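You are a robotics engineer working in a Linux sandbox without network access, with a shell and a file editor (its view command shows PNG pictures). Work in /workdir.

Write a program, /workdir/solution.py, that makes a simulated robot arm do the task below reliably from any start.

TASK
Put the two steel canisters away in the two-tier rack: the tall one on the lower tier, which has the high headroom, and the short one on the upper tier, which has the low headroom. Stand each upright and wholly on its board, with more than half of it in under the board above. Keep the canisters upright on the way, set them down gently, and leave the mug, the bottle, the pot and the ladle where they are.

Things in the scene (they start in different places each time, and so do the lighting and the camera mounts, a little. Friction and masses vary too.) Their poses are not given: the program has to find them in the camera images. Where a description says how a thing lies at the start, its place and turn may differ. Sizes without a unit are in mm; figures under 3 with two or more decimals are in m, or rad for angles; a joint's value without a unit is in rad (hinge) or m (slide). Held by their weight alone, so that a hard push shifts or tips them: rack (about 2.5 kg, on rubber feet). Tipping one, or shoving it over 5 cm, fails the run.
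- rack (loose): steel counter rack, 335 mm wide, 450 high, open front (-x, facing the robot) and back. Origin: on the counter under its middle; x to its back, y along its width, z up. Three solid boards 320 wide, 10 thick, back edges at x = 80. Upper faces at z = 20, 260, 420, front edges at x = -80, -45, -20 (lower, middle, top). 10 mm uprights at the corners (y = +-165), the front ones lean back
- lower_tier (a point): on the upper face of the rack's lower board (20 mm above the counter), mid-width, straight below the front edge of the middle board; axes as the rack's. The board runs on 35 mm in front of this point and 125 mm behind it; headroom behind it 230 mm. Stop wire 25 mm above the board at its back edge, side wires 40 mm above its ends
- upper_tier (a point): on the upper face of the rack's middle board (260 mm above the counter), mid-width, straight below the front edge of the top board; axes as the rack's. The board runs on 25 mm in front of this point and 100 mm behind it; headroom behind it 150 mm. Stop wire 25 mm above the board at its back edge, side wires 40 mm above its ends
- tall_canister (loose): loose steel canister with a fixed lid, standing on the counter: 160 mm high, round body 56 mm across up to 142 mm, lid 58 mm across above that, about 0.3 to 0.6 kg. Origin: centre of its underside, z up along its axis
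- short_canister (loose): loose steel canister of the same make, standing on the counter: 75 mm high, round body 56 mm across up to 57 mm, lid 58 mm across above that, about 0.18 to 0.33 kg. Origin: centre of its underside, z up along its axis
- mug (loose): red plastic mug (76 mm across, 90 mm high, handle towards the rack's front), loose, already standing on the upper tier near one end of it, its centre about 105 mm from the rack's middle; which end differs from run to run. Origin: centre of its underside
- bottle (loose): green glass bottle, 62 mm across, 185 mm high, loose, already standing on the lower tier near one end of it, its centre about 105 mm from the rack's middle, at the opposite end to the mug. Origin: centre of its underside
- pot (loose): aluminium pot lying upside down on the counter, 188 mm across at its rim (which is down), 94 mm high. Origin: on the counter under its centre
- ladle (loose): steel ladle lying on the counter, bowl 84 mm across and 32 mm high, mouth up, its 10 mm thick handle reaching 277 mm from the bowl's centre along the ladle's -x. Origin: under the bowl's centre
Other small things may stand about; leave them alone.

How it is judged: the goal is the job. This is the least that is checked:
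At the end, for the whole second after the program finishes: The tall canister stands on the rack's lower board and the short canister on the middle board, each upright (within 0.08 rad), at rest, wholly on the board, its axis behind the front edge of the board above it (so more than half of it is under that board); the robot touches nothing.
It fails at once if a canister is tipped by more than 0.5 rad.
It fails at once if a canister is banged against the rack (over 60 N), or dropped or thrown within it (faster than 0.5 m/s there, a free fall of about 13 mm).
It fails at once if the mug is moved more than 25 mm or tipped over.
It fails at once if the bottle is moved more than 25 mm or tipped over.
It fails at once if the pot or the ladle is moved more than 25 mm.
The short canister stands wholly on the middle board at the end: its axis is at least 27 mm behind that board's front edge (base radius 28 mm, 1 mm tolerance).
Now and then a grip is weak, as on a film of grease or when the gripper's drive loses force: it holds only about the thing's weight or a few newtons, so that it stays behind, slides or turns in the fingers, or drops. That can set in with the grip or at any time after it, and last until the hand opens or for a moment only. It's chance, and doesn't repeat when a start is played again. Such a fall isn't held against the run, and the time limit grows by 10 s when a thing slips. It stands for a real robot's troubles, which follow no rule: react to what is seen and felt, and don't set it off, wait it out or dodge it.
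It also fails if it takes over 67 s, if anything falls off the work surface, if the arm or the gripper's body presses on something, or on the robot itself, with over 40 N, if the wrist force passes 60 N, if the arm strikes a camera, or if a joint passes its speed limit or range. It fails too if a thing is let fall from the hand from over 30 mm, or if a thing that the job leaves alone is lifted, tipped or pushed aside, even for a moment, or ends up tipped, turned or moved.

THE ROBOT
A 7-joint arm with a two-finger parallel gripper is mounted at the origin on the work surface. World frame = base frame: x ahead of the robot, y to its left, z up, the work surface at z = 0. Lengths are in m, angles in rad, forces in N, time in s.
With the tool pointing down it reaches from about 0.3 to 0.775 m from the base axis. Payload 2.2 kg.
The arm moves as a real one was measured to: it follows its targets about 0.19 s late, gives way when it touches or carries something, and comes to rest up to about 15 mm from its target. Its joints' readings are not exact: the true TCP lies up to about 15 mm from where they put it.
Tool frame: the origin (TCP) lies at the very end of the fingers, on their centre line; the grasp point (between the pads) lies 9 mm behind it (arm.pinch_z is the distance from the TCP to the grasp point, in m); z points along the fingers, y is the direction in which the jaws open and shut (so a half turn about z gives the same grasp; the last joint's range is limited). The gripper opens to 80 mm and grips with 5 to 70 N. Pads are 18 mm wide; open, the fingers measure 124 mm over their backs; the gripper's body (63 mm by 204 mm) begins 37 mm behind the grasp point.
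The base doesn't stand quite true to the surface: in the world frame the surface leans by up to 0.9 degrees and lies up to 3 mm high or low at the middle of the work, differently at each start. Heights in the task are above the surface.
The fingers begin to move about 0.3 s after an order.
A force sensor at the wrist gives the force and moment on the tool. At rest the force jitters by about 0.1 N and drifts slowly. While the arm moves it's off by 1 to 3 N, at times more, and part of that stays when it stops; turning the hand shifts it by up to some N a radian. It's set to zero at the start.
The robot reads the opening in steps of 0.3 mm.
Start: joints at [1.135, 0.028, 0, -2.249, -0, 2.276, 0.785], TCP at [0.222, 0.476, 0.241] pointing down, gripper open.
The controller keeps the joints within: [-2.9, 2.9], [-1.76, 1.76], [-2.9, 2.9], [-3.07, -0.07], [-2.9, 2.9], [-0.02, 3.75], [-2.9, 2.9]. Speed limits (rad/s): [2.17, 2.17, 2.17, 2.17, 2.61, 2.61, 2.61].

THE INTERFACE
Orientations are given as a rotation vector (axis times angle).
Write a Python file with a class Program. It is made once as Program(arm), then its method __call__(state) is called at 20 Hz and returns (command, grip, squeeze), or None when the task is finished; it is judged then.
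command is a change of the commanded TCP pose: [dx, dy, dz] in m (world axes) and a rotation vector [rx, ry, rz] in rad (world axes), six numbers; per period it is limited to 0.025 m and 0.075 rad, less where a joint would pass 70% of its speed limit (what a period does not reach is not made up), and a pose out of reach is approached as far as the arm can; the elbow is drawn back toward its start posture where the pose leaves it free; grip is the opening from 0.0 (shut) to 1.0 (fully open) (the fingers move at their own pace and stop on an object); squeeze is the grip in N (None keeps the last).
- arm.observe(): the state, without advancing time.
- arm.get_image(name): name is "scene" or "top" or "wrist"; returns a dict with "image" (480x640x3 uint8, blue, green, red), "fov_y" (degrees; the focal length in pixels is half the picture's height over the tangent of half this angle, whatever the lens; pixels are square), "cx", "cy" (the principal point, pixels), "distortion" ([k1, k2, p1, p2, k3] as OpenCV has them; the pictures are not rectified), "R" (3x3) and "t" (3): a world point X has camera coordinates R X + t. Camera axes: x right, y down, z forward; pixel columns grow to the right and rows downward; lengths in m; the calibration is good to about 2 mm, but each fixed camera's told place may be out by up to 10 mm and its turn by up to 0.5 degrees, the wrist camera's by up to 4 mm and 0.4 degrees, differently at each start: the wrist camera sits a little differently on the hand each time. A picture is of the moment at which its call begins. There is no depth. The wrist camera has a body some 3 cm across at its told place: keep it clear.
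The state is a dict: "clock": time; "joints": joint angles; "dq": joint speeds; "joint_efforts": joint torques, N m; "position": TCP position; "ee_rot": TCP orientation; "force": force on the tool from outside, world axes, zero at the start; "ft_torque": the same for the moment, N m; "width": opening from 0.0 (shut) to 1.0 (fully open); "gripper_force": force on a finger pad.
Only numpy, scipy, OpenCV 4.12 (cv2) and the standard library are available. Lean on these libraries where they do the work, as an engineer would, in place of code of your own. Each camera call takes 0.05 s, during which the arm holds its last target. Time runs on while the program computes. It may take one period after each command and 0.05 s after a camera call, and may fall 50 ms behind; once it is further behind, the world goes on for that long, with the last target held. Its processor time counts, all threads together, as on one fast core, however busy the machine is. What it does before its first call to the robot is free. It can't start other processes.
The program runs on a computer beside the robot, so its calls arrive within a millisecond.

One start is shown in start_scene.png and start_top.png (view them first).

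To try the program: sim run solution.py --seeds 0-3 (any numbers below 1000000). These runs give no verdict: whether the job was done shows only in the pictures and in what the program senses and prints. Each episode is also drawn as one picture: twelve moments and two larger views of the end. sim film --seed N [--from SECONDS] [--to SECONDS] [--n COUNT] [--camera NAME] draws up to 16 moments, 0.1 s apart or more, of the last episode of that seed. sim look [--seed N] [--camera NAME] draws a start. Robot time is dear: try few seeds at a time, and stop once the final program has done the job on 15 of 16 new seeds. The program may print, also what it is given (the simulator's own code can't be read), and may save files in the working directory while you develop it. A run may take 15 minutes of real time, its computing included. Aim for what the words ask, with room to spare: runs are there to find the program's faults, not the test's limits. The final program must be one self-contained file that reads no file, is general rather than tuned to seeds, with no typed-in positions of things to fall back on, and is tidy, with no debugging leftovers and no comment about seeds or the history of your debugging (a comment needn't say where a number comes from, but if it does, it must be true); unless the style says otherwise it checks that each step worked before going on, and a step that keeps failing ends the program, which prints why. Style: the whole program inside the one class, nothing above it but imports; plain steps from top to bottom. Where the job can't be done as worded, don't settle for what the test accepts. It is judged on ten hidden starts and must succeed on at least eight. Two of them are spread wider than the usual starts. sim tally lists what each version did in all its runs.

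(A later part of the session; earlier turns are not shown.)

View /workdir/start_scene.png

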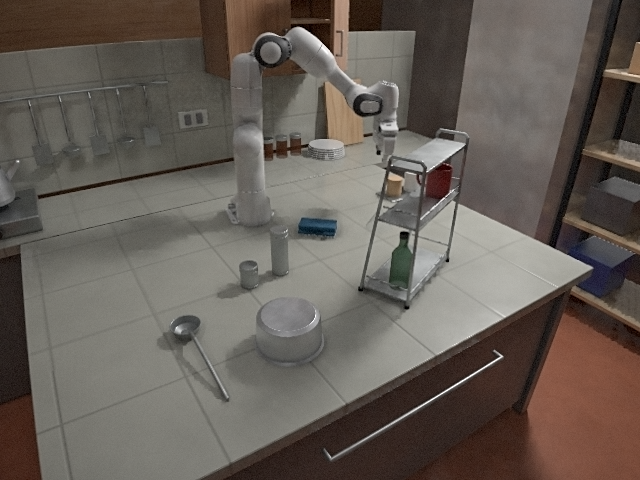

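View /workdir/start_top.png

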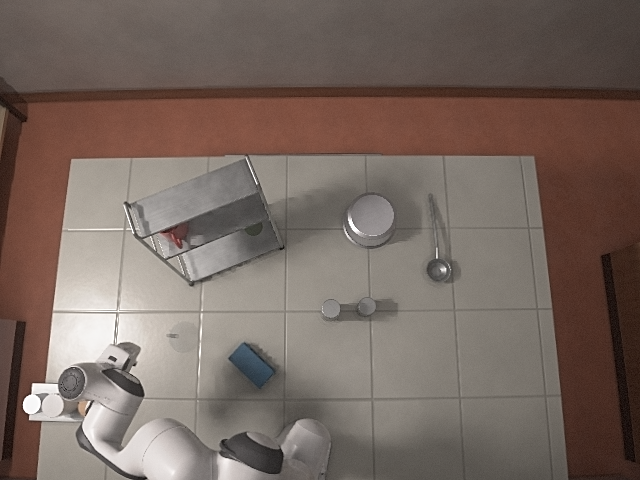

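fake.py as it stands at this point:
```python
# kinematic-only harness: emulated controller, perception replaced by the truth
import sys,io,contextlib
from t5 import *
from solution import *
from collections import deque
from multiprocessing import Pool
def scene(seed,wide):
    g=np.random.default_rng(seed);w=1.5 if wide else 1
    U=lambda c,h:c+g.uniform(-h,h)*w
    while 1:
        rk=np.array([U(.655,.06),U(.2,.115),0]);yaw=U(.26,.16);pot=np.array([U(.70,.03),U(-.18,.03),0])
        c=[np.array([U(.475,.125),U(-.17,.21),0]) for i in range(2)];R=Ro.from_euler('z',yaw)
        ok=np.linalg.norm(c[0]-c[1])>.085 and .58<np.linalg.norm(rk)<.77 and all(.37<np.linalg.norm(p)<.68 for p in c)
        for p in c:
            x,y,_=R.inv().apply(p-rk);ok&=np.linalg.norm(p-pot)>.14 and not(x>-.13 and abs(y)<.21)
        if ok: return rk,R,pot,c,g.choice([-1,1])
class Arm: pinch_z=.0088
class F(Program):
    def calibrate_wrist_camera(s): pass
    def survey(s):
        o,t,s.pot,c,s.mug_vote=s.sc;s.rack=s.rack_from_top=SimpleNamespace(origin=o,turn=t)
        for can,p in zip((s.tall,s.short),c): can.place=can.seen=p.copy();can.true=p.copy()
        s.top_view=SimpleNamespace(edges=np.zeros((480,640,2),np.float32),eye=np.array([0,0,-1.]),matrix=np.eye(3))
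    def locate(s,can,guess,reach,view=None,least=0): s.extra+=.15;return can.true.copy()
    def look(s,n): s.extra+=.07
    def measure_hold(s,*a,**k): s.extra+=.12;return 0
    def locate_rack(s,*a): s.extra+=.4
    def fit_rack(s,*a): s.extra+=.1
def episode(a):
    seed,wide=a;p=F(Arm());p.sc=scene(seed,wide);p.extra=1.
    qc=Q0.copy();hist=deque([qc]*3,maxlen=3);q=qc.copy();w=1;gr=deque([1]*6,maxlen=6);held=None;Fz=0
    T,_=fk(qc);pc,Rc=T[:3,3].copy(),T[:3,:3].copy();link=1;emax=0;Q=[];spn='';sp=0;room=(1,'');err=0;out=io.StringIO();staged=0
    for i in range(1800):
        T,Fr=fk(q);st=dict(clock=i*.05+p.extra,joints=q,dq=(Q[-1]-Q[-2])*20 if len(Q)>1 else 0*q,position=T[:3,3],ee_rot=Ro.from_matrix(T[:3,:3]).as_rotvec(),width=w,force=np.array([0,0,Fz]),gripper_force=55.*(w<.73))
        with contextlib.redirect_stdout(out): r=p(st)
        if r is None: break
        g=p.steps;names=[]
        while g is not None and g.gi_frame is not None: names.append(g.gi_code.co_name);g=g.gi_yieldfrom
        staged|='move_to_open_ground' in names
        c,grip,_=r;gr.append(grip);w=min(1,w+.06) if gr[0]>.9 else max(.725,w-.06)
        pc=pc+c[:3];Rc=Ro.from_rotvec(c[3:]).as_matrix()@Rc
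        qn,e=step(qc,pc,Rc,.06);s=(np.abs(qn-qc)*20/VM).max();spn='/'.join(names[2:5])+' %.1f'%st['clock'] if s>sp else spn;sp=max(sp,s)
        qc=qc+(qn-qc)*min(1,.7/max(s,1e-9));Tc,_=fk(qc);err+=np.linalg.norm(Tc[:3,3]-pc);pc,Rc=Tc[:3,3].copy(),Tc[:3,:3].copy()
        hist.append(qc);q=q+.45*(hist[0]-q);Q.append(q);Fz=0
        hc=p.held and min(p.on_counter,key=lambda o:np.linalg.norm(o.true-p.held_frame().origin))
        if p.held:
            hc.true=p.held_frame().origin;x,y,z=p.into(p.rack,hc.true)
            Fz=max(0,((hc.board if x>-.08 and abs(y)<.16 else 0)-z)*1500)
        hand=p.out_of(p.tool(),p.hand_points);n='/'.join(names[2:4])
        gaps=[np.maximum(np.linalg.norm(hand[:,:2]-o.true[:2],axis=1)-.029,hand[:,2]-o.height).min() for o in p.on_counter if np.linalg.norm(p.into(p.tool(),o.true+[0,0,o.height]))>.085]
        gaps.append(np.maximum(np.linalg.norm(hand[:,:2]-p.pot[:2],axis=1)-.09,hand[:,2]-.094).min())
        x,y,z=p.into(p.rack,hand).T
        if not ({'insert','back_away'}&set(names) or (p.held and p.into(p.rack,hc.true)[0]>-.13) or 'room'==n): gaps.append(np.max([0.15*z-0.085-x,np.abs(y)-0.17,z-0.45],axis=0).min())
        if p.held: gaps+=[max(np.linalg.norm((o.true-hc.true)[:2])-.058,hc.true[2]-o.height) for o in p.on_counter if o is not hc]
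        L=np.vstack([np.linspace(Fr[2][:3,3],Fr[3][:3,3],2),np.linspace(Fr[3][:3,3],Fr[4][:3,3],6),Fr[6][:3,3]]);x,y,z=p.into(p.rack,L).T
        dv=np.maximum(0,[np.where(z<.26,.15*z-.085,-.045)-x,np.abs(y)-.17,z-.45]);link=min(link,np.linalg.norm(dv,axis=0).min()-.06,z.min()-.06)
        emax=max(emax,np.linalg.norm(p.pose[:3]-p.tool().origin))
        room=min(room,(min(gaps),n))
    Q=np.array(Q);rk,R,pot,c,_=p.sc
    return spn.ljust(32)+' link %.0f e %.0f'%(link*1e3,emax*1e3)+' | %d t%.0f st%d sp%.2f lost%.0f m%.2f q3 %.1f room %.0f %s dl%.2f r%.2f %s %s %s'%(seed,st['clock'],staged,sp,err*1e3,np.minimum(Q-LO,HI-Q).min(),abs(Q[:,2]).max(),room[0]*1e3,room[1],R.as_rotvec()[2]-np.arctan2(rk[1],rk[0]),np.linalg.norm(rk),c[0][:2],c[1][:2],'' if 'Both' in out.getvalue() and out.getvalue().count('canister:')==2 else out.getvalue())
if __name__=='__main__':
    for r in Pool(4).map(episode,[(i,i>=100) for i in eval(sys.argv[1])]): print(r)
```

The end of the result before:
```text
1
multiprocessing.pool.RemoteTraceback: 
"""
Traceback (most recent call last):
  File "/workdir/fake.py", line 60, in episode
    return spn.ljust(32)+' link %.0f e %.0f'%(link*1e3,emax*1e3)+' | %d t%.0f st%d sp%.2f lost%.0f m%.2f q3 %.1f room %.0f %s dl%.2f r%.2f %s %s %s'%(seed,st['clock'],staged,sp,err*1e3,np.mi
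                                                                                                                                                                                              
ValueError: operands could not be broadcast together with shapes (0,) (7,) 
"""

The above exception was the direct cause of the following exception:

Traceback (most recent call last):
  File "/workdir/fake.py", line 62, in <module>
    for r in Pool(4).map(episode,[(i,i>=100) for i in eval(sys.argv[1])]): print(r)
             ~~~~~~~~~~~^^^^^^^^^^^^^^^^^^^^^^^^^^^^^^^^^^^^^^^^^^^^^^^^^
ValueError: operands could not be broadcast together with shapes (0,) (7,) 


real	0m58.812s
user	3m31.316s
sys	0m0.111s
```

```bash
cd /workdir; sed -i 's/    Q=np.array(Q);rk/    Q=np.array(Q or [Q0]);rk/' fake.py; sed -i "s/else out.getvalue())/else out.getvalue().replace('\\\\n',' ')[:260])/" fake.py; export OMP_NUM_THREADS=1; python3 fake.py "range(0,200)" > f.txt 2>&1; grep -c "|" f.txt; grep -c st1 f.txt; grep -v -E "q3 0\.[0-9]" f.txt | cut -c22-190; echo; grep -E "link (-|[0-3]?[0-9] )|room (-|[0-5] )|canister" f.txt | cut -c34-400
```

```text
200
35
6.3         link 39 e 93 | 6 t37 st0 sp0.92 lost1 m0.34 q3 1.1 room 9 fetch/pick dl0.04 r0.72 [ 0.47 -0.06] [ 0.48 -0.34] 
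            link 20 e 107 | 16 t37 st0 sp3.61 lost44 m0.01 q3 2.1 room 6 fetch/pick dl0.18 r0.66 [ 0.45 -0.32] [ 0.45 -0.06] 
            link 22 e 101 | 35 t47 st1 sp1.31 lost5 m0.01 q3 2.3 room 10 fetch/move_to_open_ground dl0.11 r0.66 [ 0.35 -0.19] [ 0.58 -0.04] 
            link 19 e 101 | 81 t37 st0 sp4.31 lost28 m0.01 q3 2.1 room 6 fetch/pick dl0.19 r0.66 [ 0.48 -0.18] [ 0.37 -0.26] 
7.4         link 2 e 105 | 90 t39 st0 sp2.01 lost23 m0.01 q3 1.7 room 6 fetch/pick dl0.18 r0.61 [ 0.52 -0.26] [ 0.56 -0.35] 
nd 34.8     link 19 e 83 | 98 t45 st1 sp1.16 lost19 m0.01 q3 2.0 room 15 fetch/move_to_open_ground dl-0.08 r0.65 [0.46 0.01] [ 0.52 -0.14] 
            link 38 e 86 | 113 t45 st1 sp0.81 lost1 m0.01 q3 1.8 room 14 fetch/move_to_open_ground dl0.04 r0.72 [ 0.39 -0.03] [0.6  0.02] 
            link 40 e 119 | 117 t45 st0 sp0.84 lost173 m-0.02 q3 1.5 room 6 fetch/pick dl0.20 r0.73 [ 0.4  -0.05] [ 0.43 -0.37] 17.4 s, tall canister: stands 14 mm behin
nd 27.0     link -29 e 226 | 118 t44 st0 sp3.10 lost425 m0.00 q3 1.8 room -18 fetch/pick dl0.34 r0.73 [ 0.42 -0.15] [0.42 0.04] 18.1 s, tall canister: stands 14 mm behin
nd 33.2     link 38 e 107 | 119 t40 st0 sp1.20 lost14 m0.01 q3 1.8 room 6 fetch/pick dl0.34 r0.74 [ 0.52 -0.26] [ 0.34 -0.37] 
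            link 39 e 98 | 120 t34 st0 sp0.99 lost2 m0.34 q3 1.1 room 8 fetch/pick dl0.07 r0.72 [ 0.5  -0.14] [0.43 0.13] 
            link 39 e 94 | 125 t47 st1 sp0.77 lost0 m0.09 q3 1.8 room 22 fetch/move_to_open_ground dl-0.16 r0.72 [ 0.55 -0.08] [ 0.59 -0.17] 
nd 30.3     link 38 e 88 | 132 t37 st0 sp1.56 lost22 m0.01 q3 1.8 room 6 fetch/pick dl0.34 r0.74 [0.59 0.01] [ 0.44 -0.17] 
nd 30.3     link 38 e 82 | 159 t36 st0 sp4.64 lost43 m0.01 q3 2.1 room 6 fetch/pick dl0.34 r0.70 [0.37 0.04] [ 0.46 -0.32] 
nd 28.0     link 38 e 107 | 161 t39 st0 sp1.10 lost15 m0.01 q3 1.8 room 6 fetch/pick dl0.26 r0.73 [ 0.5 -0.4] [ 0.52 -0.21] 
nd 30.6     link 38 e 88 | 174 t37 st0 sp1.57 lost19 m0.01 q3 2.0 room 6 fetch/pick dl0.42 r0.69 [0.45 0.02] [ 0.37 -0.39] 
nd 31.3     link 38 e 91 | 176 t38 st0 sp2.57 lost39 m0.01 q3 1.9 room 6 fetch/pick dl0.36 r0.73 [0.42 0.03] [ 0.36 -0.35] 
nd 32.0     link 38 e 104 | 186 t38 st0 sp0.92 lost5 m0.01 q3 1.8 room 7 fetch/pick dl0.27 r0.74 [ 0.51 -0.27] [ 0.41 -0.28] 
down 39.5   link 59 e 255 | 190 t47 st0 sp3.80 lost503 m-0.01 q3 2.0 room 6 fetch/pick dl0.32 r0.75 [ 0.53 -0.3 ] [ 0.33 -0.18] 19.2 s, tall canister: stands 14 mm behin

link 39 e 105 | 0 t37 st0 sp0.50 lost0 m0.64 q3 0.4 room 22 fetch/pick dl-0.27 r0.76 [ 0.53 -0.31] [ 0.57 -0.15] 
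link 39 e 88 | 1 t35 st0 sp0.44 lost0 m0.34 q3 0.3 room 23 fetch/pick dl-0.29 r0.72 [ 0.46 -0.03] [ 0.45 -0.15] 
link 13 e 106 | 2 t37 st0 sp0.75 lost0 m0.18 q3 0.4 room 6 fetch/pick dl0.12 r0.64 [ 0.53 -0.3 ] [ 0.36 -0.26] 
link 5 e 101 | 3 t35 st0 sp0.74 lost0 m0.01 q3 0.5 room 6 fetch/pick dl0.13 r0.62 [ 0.46 -0.18] [ 0.39 -0.07] 
link 16 e 100 | 4 t36 st0 sp0.52 lost0 m0.23 q3 0.3 room 12 fetch/pick dl-0.02 r0.66 [ 0.38 -0.17] [ 0.47 -0.17] 
link 39 e 102 | 5 t38 st0 sp0.40 lost0 m0.43 q3 0.3 room 16 fetch/pick dl-0.11 r0.74 [ 0.45 -0.21] [ 0.36 -0.36] 
link 39 e 93 | 6 t37 st0 sp0.92 lost1 m0.34 q3 1.1 room 9 fetch/pick dl0.04 r0.72 [ 0.47 -0.06] [ 0.48 -0.34] 
link 39 e 107 | 7 t38 st0 sp0.55 lost0 m0.43 q3 0.4 room 26 fetch/pick dl-0.27 r0.74 [ 0.36 -0.37] [ 0.48 -0.18] 
link 39 e 101 | 8 t38 st0 sp0.37 lost0 m0.42 q3 0.3 room 26 fetch/pick dl-0.26 r0.71 [ 0.45 -0.2 ] [ 0.44 -0.34] 
link 39 e 93 | 9 t37 st0 sp0.38 lost0 m0.38 q3 0.3 room 24 fetch/pick dl-0.29 r0.73 [ 0.47 -0.05] [ 0.4  -0.35] 
link 39 e 90 | 10 t34 st0 sp0.52 lost0 m0.20 q3 0.3 room 18 fetch/pick dl-0.16 r0.76 [0.56 0.01] [ 0.39 -0.07] 
link 23 e 107 | 11 t36 st0 sp0.74 lost0 m0.16 q3 0.4 room 16 fetch/pick dl-0.02 r0.64 [ 0.58 -0.35] [0.38 0.02] 
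link 39 e 94 | 12 t34 st0 sp0.56 lost0 m0.15 q3 0.3 room 22 carry_to_rack/move dl-0.29 r0.69 [ 0.41 -0.1 ] [ 0.38 -0.  ] 
link 39 e 98 | 13 t38 st0 sp0.38 lost0 m0.53 q3 0.3 room 24 fetch/pick dl-0.29 r0.73 [ 0.53 -0.15] [ 0.49 -0.36] 
link 38 e 92 | 14 t36 st0 sp0.79 lost0 m0.29 q3 0.4 room 10 fetch/pick dl0.09 r0.71 [ 0.49 -0.06] [ 0.53 -0.18] 
link 39 e 92 | 15 t35 st0 sp0.43 lost0 m0.15 q3 0.3 room 18 fetch/pick dl-0.17 r0.73 [ 0.39 -0.08] [ 0.44 -0.19] 
link 20 e 107 | 16 t37 st0 sp3.61 lost44 m0.01 q3 2.1 room 6 fetch/pick dl0.18 r0.66 [ 0.45 -0.32] [ 0.45 -0.06] 
link 38 e 101 | 17 t35 st0 sp0.50 lost0 m0.32 q3 0.3 room 6 fetch/pick dl0.11 r0.71 [ 0.45 -0.2 ] [ 0.5  -0.07] 
link 39 e 86 | 18 t34 st0 sp0.50 lost0 m0.31 q3 0.2 room 17 fetch/pick dl-0.05 r0.70 [ 0.45 -0.01] [ 0.43 -0.12] 
link 39 e 92 | 19 t37 st0 sp0.71 lost0 m0.44 q3 0.3 room 21 fetch/pick dl-0.24 r0.71 [ 0.53 -0.05] [ 0.48 -0.25] 
link 39 e 107 | 20 t47 st1 sp1.09 lost7 m0.42 q3 0.5 room 4 fetch/move_to_open_ground dl-0.16 r0.66 [ 0.37 -0.34] [ 0.6  -0.09] 
link 38 e 95 | 21 t37 st0 sp0.56 lost0 m0.39 q3 0.3 room 6 fetch/pick dl0.12 r0.69 [ 0.56 -0.09] [ 0.41 -0.3 ] 
link 39 e 92 | 22 t36 st0 sp0.37 lost0 m0.19 q3 0.3 room 23 fetch/pick dl-0.21 r0.70 [ 0.4  -0.05] [ 0.46 -0.34] 
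link 39 e 107 | 23 t36 st0 sp0.50 lost0 m0.24 q3 0.3 room 22 fetch/pick dl-0.19 r0.72 [ 0.56 -0.3 ] [ 0.4  -0.08] 
link 18 e 86 | 24 t34 st0 sp0.60 lost0 m0.15 q3 0.3 room 10 fetch/pick dl0.01 r0.66 [ 0.49 -0.01] [ 0.37 -0.07] 
link -0 e 78 | 25 t44 st1 sp0.67 lost0 m0.01 q3 0.5 room 10 fetch/move_to_open_ground dl0.03 r0.62 [0.4  0.04] [ 0.55 -0.33] 
link 30 e 95 | 26 t34 st0 sp0.50 lost0 m0.25 q3 0.3 room 15 fetch/pick dl-0.09 r0.67 [ 0.49 -0.11] [ 0.39 -0.15] 
link 39 e 107 | 27 t37 st0 sp0.47 lost0 m0.39 q3 0.4 room 18 fetch/pick dl-0.09 r0.70 [ 0.55 -0.38] [ 0.4  -0.26] 
link 35 e 107 | 28 t37 st0 sp0.70 lost0 m0.38 q3 0.4 room 14 fetch/pick dl0.02 r0.68 [ 0.5  -0.34] [ 0.53 -0.18] 
link 9 e 103 | 29 t37 st0 sp0.52 lost0 m0.21 q3 0.4 room 14 fetch/pick dl-0.06 r0.63 [ 0.36 -0.21] [ 0.45 -0.37] 
link 36 e 104 | 30 t37 st0 sp0.48 lost0 m0.27 q3 0.4 room 22 fetch/pick dl-0.16 r0.65 [ 0.57 -0.24] [ 0.38 -0.21] 
link 38 e 107 | 31 t36 st0 sp0.58 lost0 m0.05 q3 0.4 room 6 fetch/pick dl0.17 r0.71 [ 0.36 -0.36] [0.39 0.03] 
link 27 e 98 | 32 t37 st0 sp0.64 lost0 m0.38 q3 0.3 room 13 fetch/pick dl0.04 r0.67 [ 0.45 -0.15] [ 0.45 -0.32] 
link 31 e 92 | 33 t37 st0 sp0.70 lost0 m0.30 q3 0.3 room 12 fetch/pick dl0.07 r0.68 [ 0.44 -0.06] [ 0.49 -0.3 ] 
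link 39 e 85 | 34 t46 st1 sp0.63 lost0 m0.62 q3 0.4 room 18 fetch/move_to_open_ground dl-0.08 r0.77 [0.57 0.04] [ 0.58 -0.33] 
link 22 e 101 | 35 t47 st1 sp1.31 lost5 m0.01 q3 2.3 room 10 fetch/move_to_open_ground dl0.11 r0.66 [ 0.35 -0.19] [ 0.58 -0.04] 
link 11 e 100 | 36 t47 st1 sp0.75 lost0 m0.16 q3 0.4 room 6 fetch/move_to_open_ground dl0.11 r0.64 [ 0.48 -0.16] [ 0.57 -0.28] 
link 39 e 92 | 37 t36 st0 sp0.43 lost0 m0.36 q3 0.3 room 24 fetch/pick dl-0.21 r0.72 [0.46 0.03] [ 0.37 -0.3 ] 
link 39 e 106 | 38 t37 st0 sp0.42 lost0 m0.49 q3 0.4 room 21 fetch/pick dl-0.15 r0.68 [ 0.4  -0.32] [ 0.5  -0.15] 
link 39 e 106 | 39 t35 st0 sp0.55 lost0 m0.25 q3 0.4 room 18 fetch/pick dl-0.17 r0.69 [ 0.55 -0.32] [0.41 0.01] 
link 39 e 104 | 40 t35 st0 sp0.54 lost0 m0.25 q3 0.4 room 13 fetch/pick dl-0.03 r0.69 [ 0.36 -0.25] [ 0.4  -0.05] 
link 39 e 99 | 41 t37 st0 sp0.54 lost0 m0.36 q3 0.3 room 23 fetch/pick dl-0.21 r0.76 [ 0.44 -0.17] [ 0.5  -0.24] 
link 38 e 94 | 42 t47 st1 sp0.73 lost0 m0.29 q3 0.4 room 9 fetch/move_to_open_ground dl0.11 r0.71 [ 0.59 -0.06] [ 0.55 -0.33] 
link 39 e 91 | 43 t34 st0 sp0.58 lost0 m0.20 q3 0.3 room 17 fetch/pick dl-0.03 r0.68 [ 0.41 -0.06] [ 0.42 -0.2 ] 
link 13 e 106 | 44 t36 st0 sp0.76 lost0 m0.30 q3 0.4 room 16 fetch/pick dl-0.00 r0.63 [ 0.56 -0.31] [ 0.43 -0.1 ] 
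link 38 e 91 | 45 t36 st0 sp0.52 lost0 m0.41 q3 0.3 room 13 fetch/pick dl0.04 r0.70 [ 0.54 -0.05] [ 0.5  -0.21] 
link 39 e 95 | 46 t36 st0 sp0.70 lost0 m0.14 q3 0.4 room 9 fetch/pick dl0.04 r0.71 [ 0.37 -0.12] [ 0.54 -0.17] 
link 25 e 102 | 47 t36 st0 sp0.48 lost0 m0.29 q3 0.3 room 13 fetch/pick dl-0.04 r0.67 [ 0.5 -0.2] [ 0.43 -0.08] 
link 39 e 98 | 48 t35 st0 sp0.55 lost0 m0.42 q3 0.3 room 18 fetch/pick dl-0.07 r0.68 [ 0.57 -0.13] [ 0.48 -0.06] 
link 38 e 105 | 49 t47 st1 sp3.69 lost10 m0.01 q3 0.7 room -0 fetch/move_to_open_ground dl0.24 r0.70 [ 0.38 -0.03] [ 0.49 -0.01] 
link 39 e 106 | 50 t38 st0 sp0.40 lost0 m0.55 q3 0.4 room 19 fetch/pick dl-0.11 r0.74 [ 0.51 -0.35] [ 0.49 -0.21] 
link 39 e 88 | 51 t46 st1 sp0.59 lost0 m0.19 q3 0.2 room 13 fetch/move_to_open_ground dl-0.03 r0.72 [ 0.4  -0.04] [ 0.53 -0.2 ] 
link 38 e 98 | 52 t35 st0 sp0.54 lost0 m0.24 q3 0.3 room 6 fetch/pick dl0.11 r0.69 [ 0.54 -0.15] [ 0.4  -0.06] 
link 39 e 89 | 53 t35 st0 sp0.68 lost0 m0.17 q3 0.3 room 12 fetch/pick dl-0.02 r0.70 [ 0.4  -0.05] [ 0.57 -0.08] 
link 39 e 95 | 54 t34 st0 sp0.58 lost0 m0.16 q3 0.3 room 22 fetch/pick dl-0.19 r0.65 [ 0.46 -0.1 ] [0.38 0.01] 
link 26 e 81 | 55 t35 st0 sp0.65 lost0 m0.09 q3 0.2 room 13 fetch/pick dl0.05 r0.67 [0.37 0.03] [ 0.5  -0.17] 
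link 39 e 96 | 56 t37 st0 sp0.68 lost0 m0.24 q3 0.3 room 18 fetch/pick dl-0.17 r0.68 [ 0.41 -0.12] [ 0.53 -0.21] 
link 38 e 102 | 57 t48 st1 sp0.65 lost0 m0.27 q3 0.3 room 7 fetch/move_to_open_ground dl0.09 r0.70 [ 0.39 -0.2 ] [ 0.53 -0.26] 
link 39 e 104 | 58 t37 st0 sp0.49 lost0 m0.23 q3 0.4 room 19 carry_to_rack/move dl-0.25 r0.69 [ 0.39 -0.25] [ 0.38 -0.16] 
link 38 e 106 | 59 t39 st0 sp0.74 lost0 m0.43 q3 0.4 room 12 fetch/pick dl0.07 r0.73 [ 0.55 -0.34] [ 0.41 -0.33] 
link 21 e 82 | 60 t47 st1 sp0.74 lost0 m0.34 q3 0.3 room 16 fetch/move_to_open_ground dl-0.03 r0.64 [0.49 0.03] [ 0.6  -0.21] 
link 39 e 101 | 61 t35 st0 sp0.55 lost0 m0.13 q3 0.3 room 16 fetch/pick dl-0.05 r0.72 [ 0.41 -0.18] [ 0.37 -0.03] 
link 39 e 101 | 62 t37 st0 sp0.72 lost0 m0.25 q3 0.3 room 25 fetch/pick dl-0.31 r0.68 [ 0.38 -0.2 ] [ 0.51 -0.2 ] 
link 39 e 103 | 63 t38 st0 sp0.42 lost0 m0.45 q3 0.4 room 12 fetch/pick dl-0.02 r0.74 [ 0.43 -0.24] [ 0.48 -0.35] 
link 39 e 94 | 64 t36 st0 sp0.50 lost0 m0.09 q3 0.3 room 22 fetch/pick dl-0.16 r0.74 [0.37 0.03] [ 0.51 -0.32] 
link 28 e 105 | 65 t38 st0 sp0.54 lost0 m0.37 q3 0.4 room 20 fetch/pick dl-0.11 r0.63 [ 0.5  -0.26] [ 0.36 -0.32] 
link 39 e 106 | 66 t37 st0 sp0.42 lost0 m0.46 q3 0.4 room 20 fetch/pick dl-0.21 r0.75 [ 0.56 -0.34] [ 0.46 -0.19] 
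link 19 e 105 | 67 t37 st0 sp0.72 lost0 m0.34 q3 0.4 room 6 fetch/pick dl0.09 r0.65 [ 0.46 -0.25] [ 0.44 -0.34] 
link 39 e 106 | 68 t37 st0 sp0.43 lost0 m0.46 q3 0.4 room 16 fetch/pick dl-0.09 r0.71 [ 0.52 -0.33] [ 0.48 -0.12] 
link 38 e 99 | 69 t38 st0 sp0.51 lost0 m0.40 q3 0.3 room 11 fetch/pick dl0.08 r0.70 [ 0.55 -0.15] [ 0.46 -0.38] 
link 7 e 105 | 70 t47 st1 sp0.75 lost0 m0.13 q3 0.4 room 7 fetch/move_to_open_ground dl0.07 r0.63 [ 0.41 -0.25] [ 0.53 -0.31] 
link 34 e 108 | 71 t37 st0 sp0.79 lost2 m0.33 q3 0.4 room 19 fetch/pick dl-0.20 r0.66 [ 0.58 -0.29] [0.49 0.01] 
link 39 e 98 | 72 t36 st0 sp0.50 lost0 m0.31 q3 0.3 room 8 fetch/pick dl0.05 r0.70 [ 0.43 -0.14] [ 0.36 -0.26] 
link 36 e 106 | 73 t47 st1 sp0.61 lost0 m0.41 q3 0.4 room 12 fetch/move_to_open_ground dl-0.02 r0.69 [ 0.38 -0.3 ] [ 0.54 -0.24] 
link 38 e 94 | 74 t36 st0 sp0.49 lost0 m0.44 q3 0.3 room 6 fetch/pick dl0.03 r0.73 [ 0.48 -0.38] [0.54 0.03] 
link 38 e 101 | 75 t35 st0 sp0.56 lost0 m0.21 q3 0.3 room 14 fetch/pick dl0.01 r0.69 [ 0.44 -0.2 ] [0.39 0.04] 
link 39 e 98 | 76 t49 st1 sp0.66 lost0 m0.32 q3 0.3 room 19 fetch/move_to_open_ground dl-0.10 r0.76 [ 0.43 -0.14] [ 0.59 -0.29] 
link 39 e 89 | 77 t35 st0 sp0.47 lost0 m0.29 q3 0.3 room 17 fetch/pick dl-0.12 r0.72 [ 0.45 -0.04] [ 0.37 -0.22] 
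link 39 e 102 | 78 t37 st0 sp0.46 lost0 m0.33 q3 0.3 room 22 fetch/pick dl-0.16 r0.71 [ 0.49 -0.22] [ 0.43 -0.14] 
link 38 e 100 | 79 t37 st0 sp1.85 lost7 m0.01 q3 0.5 room 6 fetch/pick dl0.25 r0.71 [ 0.38 -0.18] [ 0.44 -0.34] 
link 34 e 95 | 80 t34 st0 sp0.73 lost0 m0.23 q3 0.3 room 12 fetch/pick dl-0.02 r0.69 [ 0.41 -0.11] [ 0.54 -0.07] 
link 19 e 101 | 81 t37 st0 sp4.31 lost28 m0.01 q3 2.1 room 6 fetch/pick dl0.19 r0.66 [ 0.48 -0.18] [ 0.37 -0.26] 
link 39 e 107 | 82 t36 st0 sp0.50 lost0 m0.30 q3 0.3 room 23 fetch/pick dl-0.21 r0.77 [ 0.58 -0.29] [0.43 0.02] 
link 10 e 84 | 83 t35 st0 sp0.67 lost0 m0.04 q3 0.5 room 7 fetch/pick dl0.15 r0.64 [ 0.41 -0.01] [ 0.45 -0.22] 
link 39 e 96 | 84 t37 st0 sp0.41 lost0 m0.45 q3 0.3 room 14 fetch/pick dl-0.06 r0.74 [ 0.53 -0.11] [ 0.42 -0.26] 
link 24 e 106 | 85 t38 st0 sp0.63 lost0 m0.32 q3 0.4 room 11 fetch/pick dl0.09 r0.67 [ 0.59 -0.29] [ 0.43 -0.36] 
link 32 e 85 | 86 t36 st0 sp0.57 lost0 m0.23 q3 0.3 room 9 fetch/pick dl0.11 r0.68 [0.55 0.02] [ 0.38 -0.21] 
link 39 e 99 | 87 t35 st0 sp0.43 lost0 m0.24 q3 0.3 room 22 carry_to_rack/move dl-0.23 r0.71 [ 0.4  -0.15] [ 0.48 -0.07] 
link 11 e 104 | 88 t38 st0 sp0.75 lost0 m0.33 q3 0.4 room 13 fetch/pick dl0.04 r0.64 [ 0.52 -0.25] [ 0.5  -0.34] 
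link 39 e 92 | 89 t47 st1 sp0.69 lost0 m0.46 q3 0.3 room 13 fetch/move_to_open_ground dl-0.04 r0.71 [ 0.58 -0.05] [ 0.52 -0.26] 
link 2 e 105 | 90 t39 st0 sp2.01 lost23 m0.01 q3 1.7 room 6 fetch/pick dl0.18 r0.61 [ 0.52 -0.26] [ 0.56 -0.35] 
link 30 e 106 | 91 t39 st0 sp0.62 lost0 m0.01 q3 0.4 room 6 fetch/pick dl0.18 r0.68 [ 0.49 -0.29] [ 0.55 -0.35] 
link -2 e 94 | 92 t37 st0 sp0.61 lost0 m0.01 q3 0.4 room 13 fetch/pick dl-0.03 r0.61 [ 0.47 -0.09] [ 0.43 -0.37] 
link 39 e 91 | 93 t38 st0 sp0.58 lost0 m0.46 q3 0.3 room 17 fetch/pick dl-0.06 r0.67 [0.56 0.01] [ 0.41 -0.3 ] 
link 34 e 105 | 94 t45 st1 sp0.62 lost0 m0.42 q3 0.4 room -2 fetch/move_to_open_ground dl-0.18 r0.68 [ 0.55 -0.03] [ 0.44 -0.2 ] 
link 39 e 105 | 95 t36 st0 sp0.42 lost0 m0.56 q3 0.4 room 21 fetch/pick dl-0.25 r0.72 [ 0.47 -0.31] [ 0.54 -0.05] 
link 39 e 106 | 96 t37 st0 sp0.71 lost0 m0.57 q3 0.4 room 17 fetch/pick dl-0.08 r0.73 [ 0.52 -0.34] [0.59 0.  ] 
link 39 e 107 | 97 t38 st0 sp0.51 lost0 m0.27 q3 0.4 room 15 fetch/pick dl-0.00 r0.70 [ 0.54 -0.37] [ 0.36 -0.23] 
link 19 e 83 | 98 t45 st1 sp1.16 lost19 m0.01 q3 2.0 room 15 fetch/move_to_open_ground dl-0.08 r0.65 [0.46 0.01] [ 0.52 -0.14] 
link 38 e 101 | 99 t36 st0 sp0.52 lost0 m0.40 q3 0.4 room 12 fetch/pick dl0.06 r0.69 [ 0.57 -0.2 ] [ 0.51 -0.13] 
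link 38 e 75 | 100 t34 st0 sp0.91 lost1 m0.01 q3 0.7 room 6 fetch/pick dl0.22 r0.73 [0.41 0.06] [ 0.59 -0.05] 
link 36 e 77 | 101 t44 st1 sp0.60 lost0 m0.12 q3 0.3 room 1 fetch/move_to_open_ground dl0.05 r0.70 [0.38 0.04] [ 0.59 -0.06] 
link 39 e 108 | 102 t39 st0 sp0.42 lost0 m0.42 q3 0.4 room 18 fetch/pick dl-0.08 r0.72 [ 0.35 -0.45] [ 0.35 -0.34] 
link 36 e 101 | 103 t38 st0 sp0.40 lost0 m0.22 q3 0.3 room 26 fetch/pick dl-0.42 r0.65 [ 0.37 -0.19] [ 0.48 -0.38] 
link 39 e 89 | 104 t34 st0 sp0.47 lost0 m0.35 q3 0.3 room 22 fetch/pick dl-0.23 r0.76 [ 0.57 -0.02] [ 0.44 -0.08] 
link 39 e 104 | 105 t36 st0 sp0.54 lost0 m0.14 q3 0.4 room 13 fetch/pick dl-0.04 r0.74 [ 0.43 -0.26] [ 0.37 -0.03] 
link 29 e 110 | 106 t39 st0 sp0.66 lost0 m0.23 q3 0.5 room 26 fetch/pick dl-0.35 r0.63 [ 0.4  -0.45] [ 0.55 -0.23] 
link 39 e 89 | 107 t35 st0 sp0.47 lost0 m0.42 q3 0.3 room 15 fetch/pick dl-0.02 r0.72 [0.56 0.13] [ 0.39 -0.29] 
link 39 e 107 | 108 t38 st0 sp0.44 lost0 m0.34 q3 0.4 room 19 fetch/pick dl-0.12 r0.76 [ 0.42 -0.39] [ 0.37 -0.26] 
link 39 e 108 | 109 t38 st0 sp0.42 lost0 m0.46 q3 0.4 room 18 fetch/pick dl-0.07 r0.74 [ 0.36 -0.39] [ 0.48 -0.14] 
link 38 e 104 | 110 t36 st0 sp0.54 lost0 m0.27 q3 0.3 room 6 fetch/pick dl0.19 r0.71 [ 0.59 -0.24] [ 0.52 -0.13] 
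link 5 e 69 | 111 t34 st0 sp0.72 lost0 m0.01 q3 0.5 room 6 fetch/pick dl0.13 r0.62 [0.44 0.11] [ 0.4 -0.1] 
link 39 e 90 | 112 t36 st0 sp0.54 lost0 m0.39 q3 0.3 room 19 fetch/pick dl-0.09 r0.67 [0.47 0.04] [ 0.39 -0.29] 
link 38 e 86 | 113 t45 st1 sp0.81 lost1 m0.01 q3 1.8 room 14 fetch/move_to_open_ground dl0.04 r0.72 [ 0.39 -0.03] [0.6  0.02] 
link 38 e 78 | 114 t34 st0 sp0.55 lost0 m0.22 q3 0.3 room 4 fetch/pick dl0.12 r0.70 [ 0.53 -0.21] [0.48 0.08] 
link 39 e 97 | 115 t37 st0 sp0.37 lost0 m0.16 q3 0.3 room 20 fetch/pick dl-0.21 r0.77 [0.39 0.07] [ 0.29 -0.48] 
link 39 e 107 | 116 t39 st0 sp0.39 lost0 m0.62 q3 0.4 room 20 fetch/pick dl-0.12 r0.72 [ 0.48 -0.36] [ 0.45 -0.48] 
link 40 e 119 | 117 t45 st0 sp0.84 lost173 m-0.02 q3 1.5 room 6 fetch/pick dl0.20 r0.73 [ 0.4  -0.05] [ 0.43 -0.37] 17.4 s, tall canister: stands 14 mm behind the edge above. 31.0 s, short canister: the arm did not reach its target. 36.7 s, short canister: the arm did not reach its target. 41.1 s, short canister: the arm did not reach its target. 44.7 s, short cani
link -29 e 226 | 118 t44 st0 sp3.10 lost425 m0.00 q3 1.8 room -18 fetch/pick dl0.34 r0.73 [ 0.42 -0.15] [0.42 0.04] 18.1 s, tall canister: stands 14 mm behind the edge above. 30.9 s, short canister: the arm did not reach its target. 36.1 s, short canister: the arm did not reach its target. 41.5 s, short canister: the arm did not reach its target. 44.2 s, short cani
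link 38 e 107 | 119 t40 st0 sp1.20 lost14 m0.01 q3 1.8 room 6 fetch/pick dl0.34 r0.74 [ 0.52 -0.26] [ 0.34 -0.37] 
link 39 e 98 | 120 t34 st0 sp0.99 lost2 m0.34 q3 1.1 room 8 fetch/pick dl0.07 r0.72 [ 0.5  -0.14] [0.43 0.13] 
link 23 e 98 | 121 t38 st0 sp0.52 lost0 m0.39 q3 0.3 room 17 fetch/pick dl-0.14 r0.64 [ 0.6  -0.11] [ 0.56 -0.33] 
link 39 e 94 | 122 t35 st0 sp0.43 lost0 m0.42 q3 0.3 room 16 fetch/pick dl-0.05 r0.75 [ 0.48 -0.09] [0.49 0.03] 
link 13 e 107 | 123 t37 st0 sp0.74 lost0 m0.12 q3 0.4 room 15 fetch/pick dl-0.02 r0.62 [ 0.34 -0.32] [ 0.29 -0.24] 
link 39 e 94 | 124 t37 st0 sp0.41 lost0 m0.43 q3 0.3 room 16 fetch/pick dl-0.04 r0.76 [0.56 0.09] [ 0.39 -0.29] 
link 39 e 94 | 125 t47 st1 sp0.77 lost0 m0.09 q3 1.8 room 22 fetch/move_to_open_ground dl-0.16 r0.72 [ 0.55 -0.08] [ 0.59 -0.17] 
link 39 e 83 | 126 t47 st1 sp0.57 lost0 m0.44 q3 0.3 room 26 fetch/move_to_open_ground dl-0.36 r0.70 [0.52 0.04] [ 0.57 -0.26] 
link 39 e 108 | 127 t38 st0 sp0.42 lost0 m0.33 q3 0.4 room 18 carry_to_rack/move dl-0.43 r0.67 [ 0.59 -0.29] [ 0.51 -0.22] 
link 1 e 95 | 128 t37 st0 sp0.65 lost0 m0.17 q3 0.4 room 16 fetch/pick dl-0.10 r0.59 [ 0.44 -0.04] [ 0.49 -0.41] 
link 39 e 108 | 129 t36 st0 sp0.48 lost0 m0.43 q3 0.4 room 18 fetch/pick dl-0.15 r0.76 [ 0.38 -0.45] [0.46 0.06] 
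link 13 e 94 | 130 t37 st0 sp0.72 lost0 m0.32 q3 0.4 room 3 fetch/pick dl0.08 r0.65 [ 0.46 -0.48] [ 0.48 -0.03] 
link 1 e 105 | 131 t36 st0 sp0.86 lost1 m0.01 q3 0.6 room 7 fetch/pick dl0.16 r0.61 [ 0.35 -0.24] [ 0.45 -0.11] 
link 38 e 88 | 132 t37 st0 sp1.56 lost22 m0.01 q3 1.8 room 6 fetch/pick dl0.34 r0.74 [0.59 0.01] [ 0.44 -0.17] 
link 39 e 100 | 133 t48 st1 sp0.80 lost1 m0.20 q3 0.5 room 14 fetch/move_to_open_ground dl-0.05 r0.73 [ 0.37 -0.17] [ 0.58 -0.33] 
link 39 e 95 | 134 t36 st0 sp0.40 lost0 m0.51 q3 0.4 room 10 fetch/pick dl0.02 r0.77 [ 0.59 -0.01] [ 0.53 -0.36] 
link 38 e 107 | 135 t38 st0 sp0.53 lost0 m0.41 q3 0.3 room 14 fetch/pick dl0.03 r0.69 [ 0.6 -0.3] [ 0.5  -0.44] 
link 39 e 95 | 136 t46 st1 sp0.71 lost0 m0.51 q3 0.3 room 22 fetch/move_to_open_ground dl-0.19 r0.74 [ 0.51 -0.09] [ 0.56 -0.31] 
link 38 e 97 | 137 t37 st0 sp0.47 lost0 m0.41 q3 0.3 room 12 fetch/pick dl0.06 r0.73 [ 0.47 -0.13] [ 0.42 -0.44] 
link 39 e 95 | 138 t38 st0 sp0.39 lost0 m0.51 q3 0.3 room 17 fetch/pick dl-0.13 r0.73 [ 0.51 -0.08] [ 0.35 -0.43] 
link 39 e 89 | 139 t35 st0 sp0.59 lost0 m0.35 q3 0.3 room 11 fetch/pick dl0.00 r0.70 [ 0.35 -0.31] [0.53 0.13] 
link 38 e 100 | 140 t39 st0 sp0.47 lost0 m0.44 q3 0.4 room 14 fetch/pick dl0.02 r0.73 [ 0.5  -0.19] [ 0.37 -0.38] 
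link 39 e 106 | 141 t40 st0 sp0.41 lost0 m0.58 q3 0.4 room 22 fetch/pick dl-0.17 r0.76 [ 0.52 -0.35] [ 0.38 -0.39] 
link 39 e 84 | 142 t35 st0 sp0.71 lost0 m0.43 q3 0.2 room 17 fetch/pick dl-0.03 r0.69 [0.49 0.01] [ 0.51 -0.22] 
link 15 e 93 | 143 t37 st0 sp0.76 lost1 m0.23 q3 0.5 room 4 fetch/pick dl0.10 r0.65 [ 0.41 -0.46] [0.49 0.13] 
link 39 e 95 | 144 t37 st0 sp0.69 lost0 m0.13 q3 0.3 room 17 fetch/pick dl-0.08 r0.76 [ 0.38 -0.08] [ 0.54 -0.17] 
link 1000 e 0 | 145 t1 st0 sp0.00 lost0 m0.82 q3 0.0 room 1000  dl0.24 r0.76 [0.47 0.02] [0.6  0.12] 1.0 s, short canister: there is no open ground to move it to. 1.0 s, short canister: there is no open ground to move it to. 1.0 s, short canister: there is no open ground to move it to. 1.0 s, short canister: there is no open ground to move it to. Giving up: t
link 39 e 95 | 146 t38 st0 sp0.38 lost0 m0.52 q3 0.3 room 24 fetch/pick dl-0.22 r0.69 [ 0.63 -0.08] [ 0.4 -0.4] 
link 39 e 108 | 147 t37 st0 sp0.74 lost1 m0.38 q3 0.4 room 26 fetch/pick dl-0.31 r0.69 [ 0.44 -0.39] [0.51 0.01] 
link 39 e 105 | 148 t35 st0 sp0.48 lost0 m0.46 q3 0.4 room 15 fetch/pick dl0.00 r0.75 [ 0.47 -0.31] [0.46 0.14] 
link 24 e 107 | 149 t47 st1 sp0.75 lost0 m0.39 q3 0.4 room 5 fetch/move_to_open_ground dl-0.37 r0.72 [ 0.33 -0.35] [0.59 0.07] 
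link 34 e 89 | 150 t38 st0 sp0.47 lost0 m0.27 q3 0.3 room 18 fetch/pick dl-0.16 r0.66 [0.56 0.03] [ 0.33 -0.29] 
link 39 e 107 | 151 t36 st0 sp0.51 lost0 m0.18 q3 0.4 room 26 fetch/pick dl-0.41 r0.68 [ 0.36 -0.3 ] [ 0.39 -0.08] 
link 39 e 94 | 152 t36 st0 sp0.65 lost0 m0.09 q3 0.3 room 18 fetch/pick dl-0.13 r0.76 [ 0.36 -0.1 ] [0.64 0.03] 
link 39 e 95 | 153 t37 st0 sp0.36 lost0 m0.26 q3 0.4 room 26 fetch/pick dl-0.44 r0.67 [0.43 0.05] [ 0.43 -0.43] 
link 39 e 95 | 154 t37 st0 sp0.42 lost0 m0.09 q3 0.5 room 8 fetch/pick dl0.05 r0.76 [0.35 0.13] [ 0.47 -0.44] 
link 35 e 95 | 155 t38 st0 sp0.59 lost0 m0.27 q3 0.3 room 7 fetch/pick dl0.07 r0.68 [0.43 0.01] [ 0.43 -0.48] 
link 39 e 89 | 156 t35 st0 sp0.43 lost0 m0.14 q3 0.2 room 26 fetch/pick dl-0.33 r0.68 [0.39 0.02] [ 0.43 -0.22] 
link 39 e 109 | 157 t37 st0 sp0.48 lost0 m0.24 q3 0.5 room 26 fetch/pick dl-0.49 r0.66 [ 0.43 -0.45] [ 0.42 -0.04] 
link 7 e 96 | 158 t36 st0 sp0.59 lost0 m0.21 q3 0.3 room 12 fetch/pick dl-0.00 r0.64 [ 0.53 -0.39] [0.41 0.11] 
link 38 e 82 | 159 t36 st0 sp4.64 lost43 m0.01 q3 2.1 room 6 fetch/pick dl0.34 r0.70 [0.37 0.04] [ 0.46 -0.32] 
link 38 e 104 | 160 t48 st1 sp0.79 lost1 m0.17 q3 0.4 room 11 fetch/move_to_open_ground dl0.07 r0.70 [ 0.33 -0.23] [ 0.59 -0.33] 
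link 38 e 107 | 161 t39 st0 sp1.10 lost15 m0.01 q3 1.8 room 6 fetch/pick dl0.26 r0.73 [ 0.5 -0.4] [ 0.52 -0.21] 
link 1 e 107 | 162 t36 st0 sp1.54 lost4 m0.01 q3 0.6 room 8 fetch/pick dl0.14 r0.59 [ 0.51 -0.33] [ 0.37 -0.1 ] 
link 39 e 93 | 163 t38 st0 sp0.40 lost0 m0.32 q3 0.3 room 15 fetch/pick dl-0.10 r0.72 [ 0.45 -0.07] [ 0.39 -0.34] 
link 25 e 102 | 164 t37 st0 sp0.51 lost0 m0.40 q3 0.4 room 17 fetch/pick dl-0.14 r0.65 [ 0.55 -0.21] [ 0.38 -0.3 ] 
link 39 e 81 | 165 t34 st0 sp0.64 lost0 m0.25 q3 0.2 room 15 fetch/pick dl-0.08 r0.71 [0.42 0.08] [ 0.49 -0.23] 
link 38 e 103 | 166 t37 st0 sp0.61 lost0 m0.08 q3 0.3 room 6 fetch/pick dl0.24 r0.70 [ 0.54 -0.21] [ 0.34 -0.27] 
link 39 e 103 | 167 t47 st1 sp0.60 lost0 m0.31 q3 0.4 room 26 fetch/move_to_open_ground dl-0.32 r0.67 [ 0.38 -0.23] [ 0.56 -0.24] 
link 39 e 107 | 168 t40 st0 sp0.41 lost0 m0.47 q3 0.4 room 17 fetch/pick dl-0.06 r0.76 [ 0.36 -0.36] [ 0.45 -0.29] 
link 46 e 84 | 169 t17 st0 sp0.35 lost0 m0.16 q3 0.2 room 45 fetch/pick dl-0.36 r0.68 [ 0.4 -0. ] [0.62 0.13] 16.9 s, tall canister: stands 14 mm behind the edge above. 16.9 s, short canister: the hand has no room to take it. 16.9 s, short canister: the hand has no room to take it. 16.9 s, short canister: the hand has no room to take it. 16.9 s, short canister: the
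link 39 e 96 | 170 t36 st0 sp0.46 lost0 m0.19 q3 0.3 room 26 fetch/pick dl-0.42 r0.67 [ 0.39 -0.12] [ 0.36 -0.24] 
link 38 e 104 | 171 t35 st0 sp0.69 lost0 m0.29 q3 0.4 room 22 fetch/pick dl-0.18 r0.65 [ 0.49 -0.24] [0.45 0.08] 
link 39 e 102 | 172 t39 st0 sp0.40 lost0 m0.39 q3 0.3 room 24 fetch/pick dl-0.22 r0.69 [ 0.43 -0.22] [ 0.5  -0.38] 
link 39 e 95 | 173 t37 st0 sp0.36 lost0 m0.21 q3 0.3 room 23 fetch/pick dl-0.20 r0.71 [0.41 0.  ] [ 0.37 -0.47] 
link 38 e 88 | 174 t37 st0 sp1.57 lost19 m0.01 q3 2.0 room 6 fetch/pick dl0.42 r0.69 [0.45 0.02] [ 0.37 -0.39] 
link 39 e 90 | 175 t35 st0 sp0.41 lost0 m0.19 q3 0.2 room 21 fetch/pick dl-0.25 r0.70 [0.41 0.02] [ 0.37 -0.33] 
link 38 e 91 | 176 t38 st0 sp2.57 lost39 m0.01 q3 1.9 room 6 fetch/pick dl0.36 r0.73 [0.42 0.03] [ 0.36 -0.35] 
link 38 e 85 | 177 t35 st0 sp1.85 lost3 m0.01 q3 0.4 room 6 fetch/pick dl0.28 r0.70 [ 0.46 -0.01] [ 0.4  -0.19] 
link 39 e 106 | 178 t37 st0 sp0.54 lost0 m0.37 q3 0.4 room 14 fetch/pick dl-0.05 r0.71 [ 0.37 -0.29] [ 0.46 -0.17] 
link 38 e 91 | 179 t35 st0 sp1.86 lost19 m0.01 q3 0.7 room 6 fetch/pick dl0.30 r0.72 [ 0.55 -0.04] [0.47 0.14] 
link 36 e 108 | 180 t37 st0 sp0.49 lost0 m0.19 q3 0.4 room 23 fetch/pick dl-0.19 r0.65 [ 0.6  -0.28] [ 0.35 -0.2 ] 
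link 39 e 92 | 181 t35 st0 sp0.40 lost0 m0.44 q3 0.2 room 19 fetch/pick dl-0.08 r0.74 [ 0.49 -0.  ] [ 0.46 -0.26] 
link 39 e 102 | 182 t38 st0 sp0.45 lost0 m0.29 q3 0.4 room 20 fetch/pick dl-0.22 r0.68 [ 0.52 -0.2 ] [ 0.32 -0.31] 
link 39 e 89 | 183 t36 st0 sp0.50 lost0 m0.45 q3 0.4 room 8 fetch/pick dl0.06 r0.74 [0.59 0.1 ] [ 0.5  -0.24] 
link 1 e 104 | 184 t38 st0 sp0.69 lost0 m0.01 q3 0.4 room 7 fetch/pick dl0.06 r0.61 [ 0.38 -0.24] [ 0.43 -0.34] 
link 24 e 110 | 185 t37 st0 sp0.54 lost0 m0.21 q3 0.4 room 17 fetch/pick dl-0.15 r0.64 [ 0.36 -0.47] [ 0.4  -0.04] 
link 38 e 104 | 186 t38 st0 sp0.92 lost5 m0.01 q3 1.8 room 7 fetch/pick dl0.27 r0.74 [ 0.51 -0.27] [ 0.41 -0.28] 
link 4 e 92 | 187 t35 st0 sp0.66 lost0 m0.13 q3 0.4 room 9 fetch/pick dl0.02 r0.63 [ 0.5  -0.05] [ 0.34 -0.17] 
link 39 e 102 | 188 t38 st0 sp0.45 lost0 m0.54 q3 0.3 room 20 fetch/pick dl-0.12 r0.69 [ 0.53 -0.23] [ 0.38 -0.48] 
link 39 e 108 | 189 t37 st0 sp0.61 lost0 m0.49 q3 0.4 room 21 fetch/pick dl-0.25 r0.72 [ 0.31 -0.45] [0.51 0.12] 
link 59 e 255 | 190 t47 st0 sp3.80 lost503 m-0.01 q3 2.0 room 6 fetch/pick dl0.32 r0.75 [ 0.53 -0.3 ] [ 0.33 -0.18] 19.2 s, tall canister: stands 14 mm behind the edge above. 32.6 s, short canister: the arm did not reach its target. 39.2 s, short canister: the arm did not reach its target. 43.4 s, short canister: the arm did not reach its target. 47.0 s, short cani
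link 38 e 94 | 191 t38 st0 sp0.50 lost0 m0.36 q3 0.3 room 11 fetch/pick dl0.07 r0.70 [ 0.55 -0.07] [ 0.39 -0.42] 
link 39 e 105 | 192 t38 st0 sp0.34 lost0 m0.56 q3 0.4 room 25 fetch/pick dl-0.31 r0.72 [ 0.53 -0.32] [ 0.53 -0.41] 
link 38 e 105 | 193 t36 st0 sp0.50 lost0 m0.32 q3 0.4 room 6 fetch/pick dl0.13 r0.71 [ 0.44 -0.3 ] [ 0.44 -0.1 ] 
link 39 e 80 | 194 t33 st0 sp0.55 lost0 m0.18 q3 0.2 room 23 carry_to_rack/move dl-0.44 r0.74 [0.4  0.05] [0.49 0.1 ] 
link 39 e 90 | 195 t35 st0 sp0.44 lost0 m0.34 q3 0.2 room 21 fetch/pick dl-0.25 r0.72 [ 0.46 -0.02] [ 0.37 -0.29] 
link 38 e 108 | 196 t40 st0 sp0.46 lost0 m0.28 q3 0.4 room 8 fetch/pick dl0.14 r0.74 [ 0.29 -0.44] [ 0.43 -0.42] 
link 39 e 107 | 197 t36 st0 sp0.57 lost0 m0.23 q3 0.4 room 12 fetch/pick dl-0.02 r0.71 [ 0.58 -0.34] [0.39 0.07] 
link 38 e 105 | 198 t38 st0 sp0.50 lost0 m0.30 q3 0.4 room 6 fetch/pick dl0.15 r0.71 [ 0.35 -0.28] [ 0.37 -0.44] 
link 39 e 76 | 199 t33 st0 sp0.44 lost0 m0.53 q3 0.3 room 19 fetch/pick dl-0.20 r0.75 [0.57 0.13] [0.51 0.03]
```

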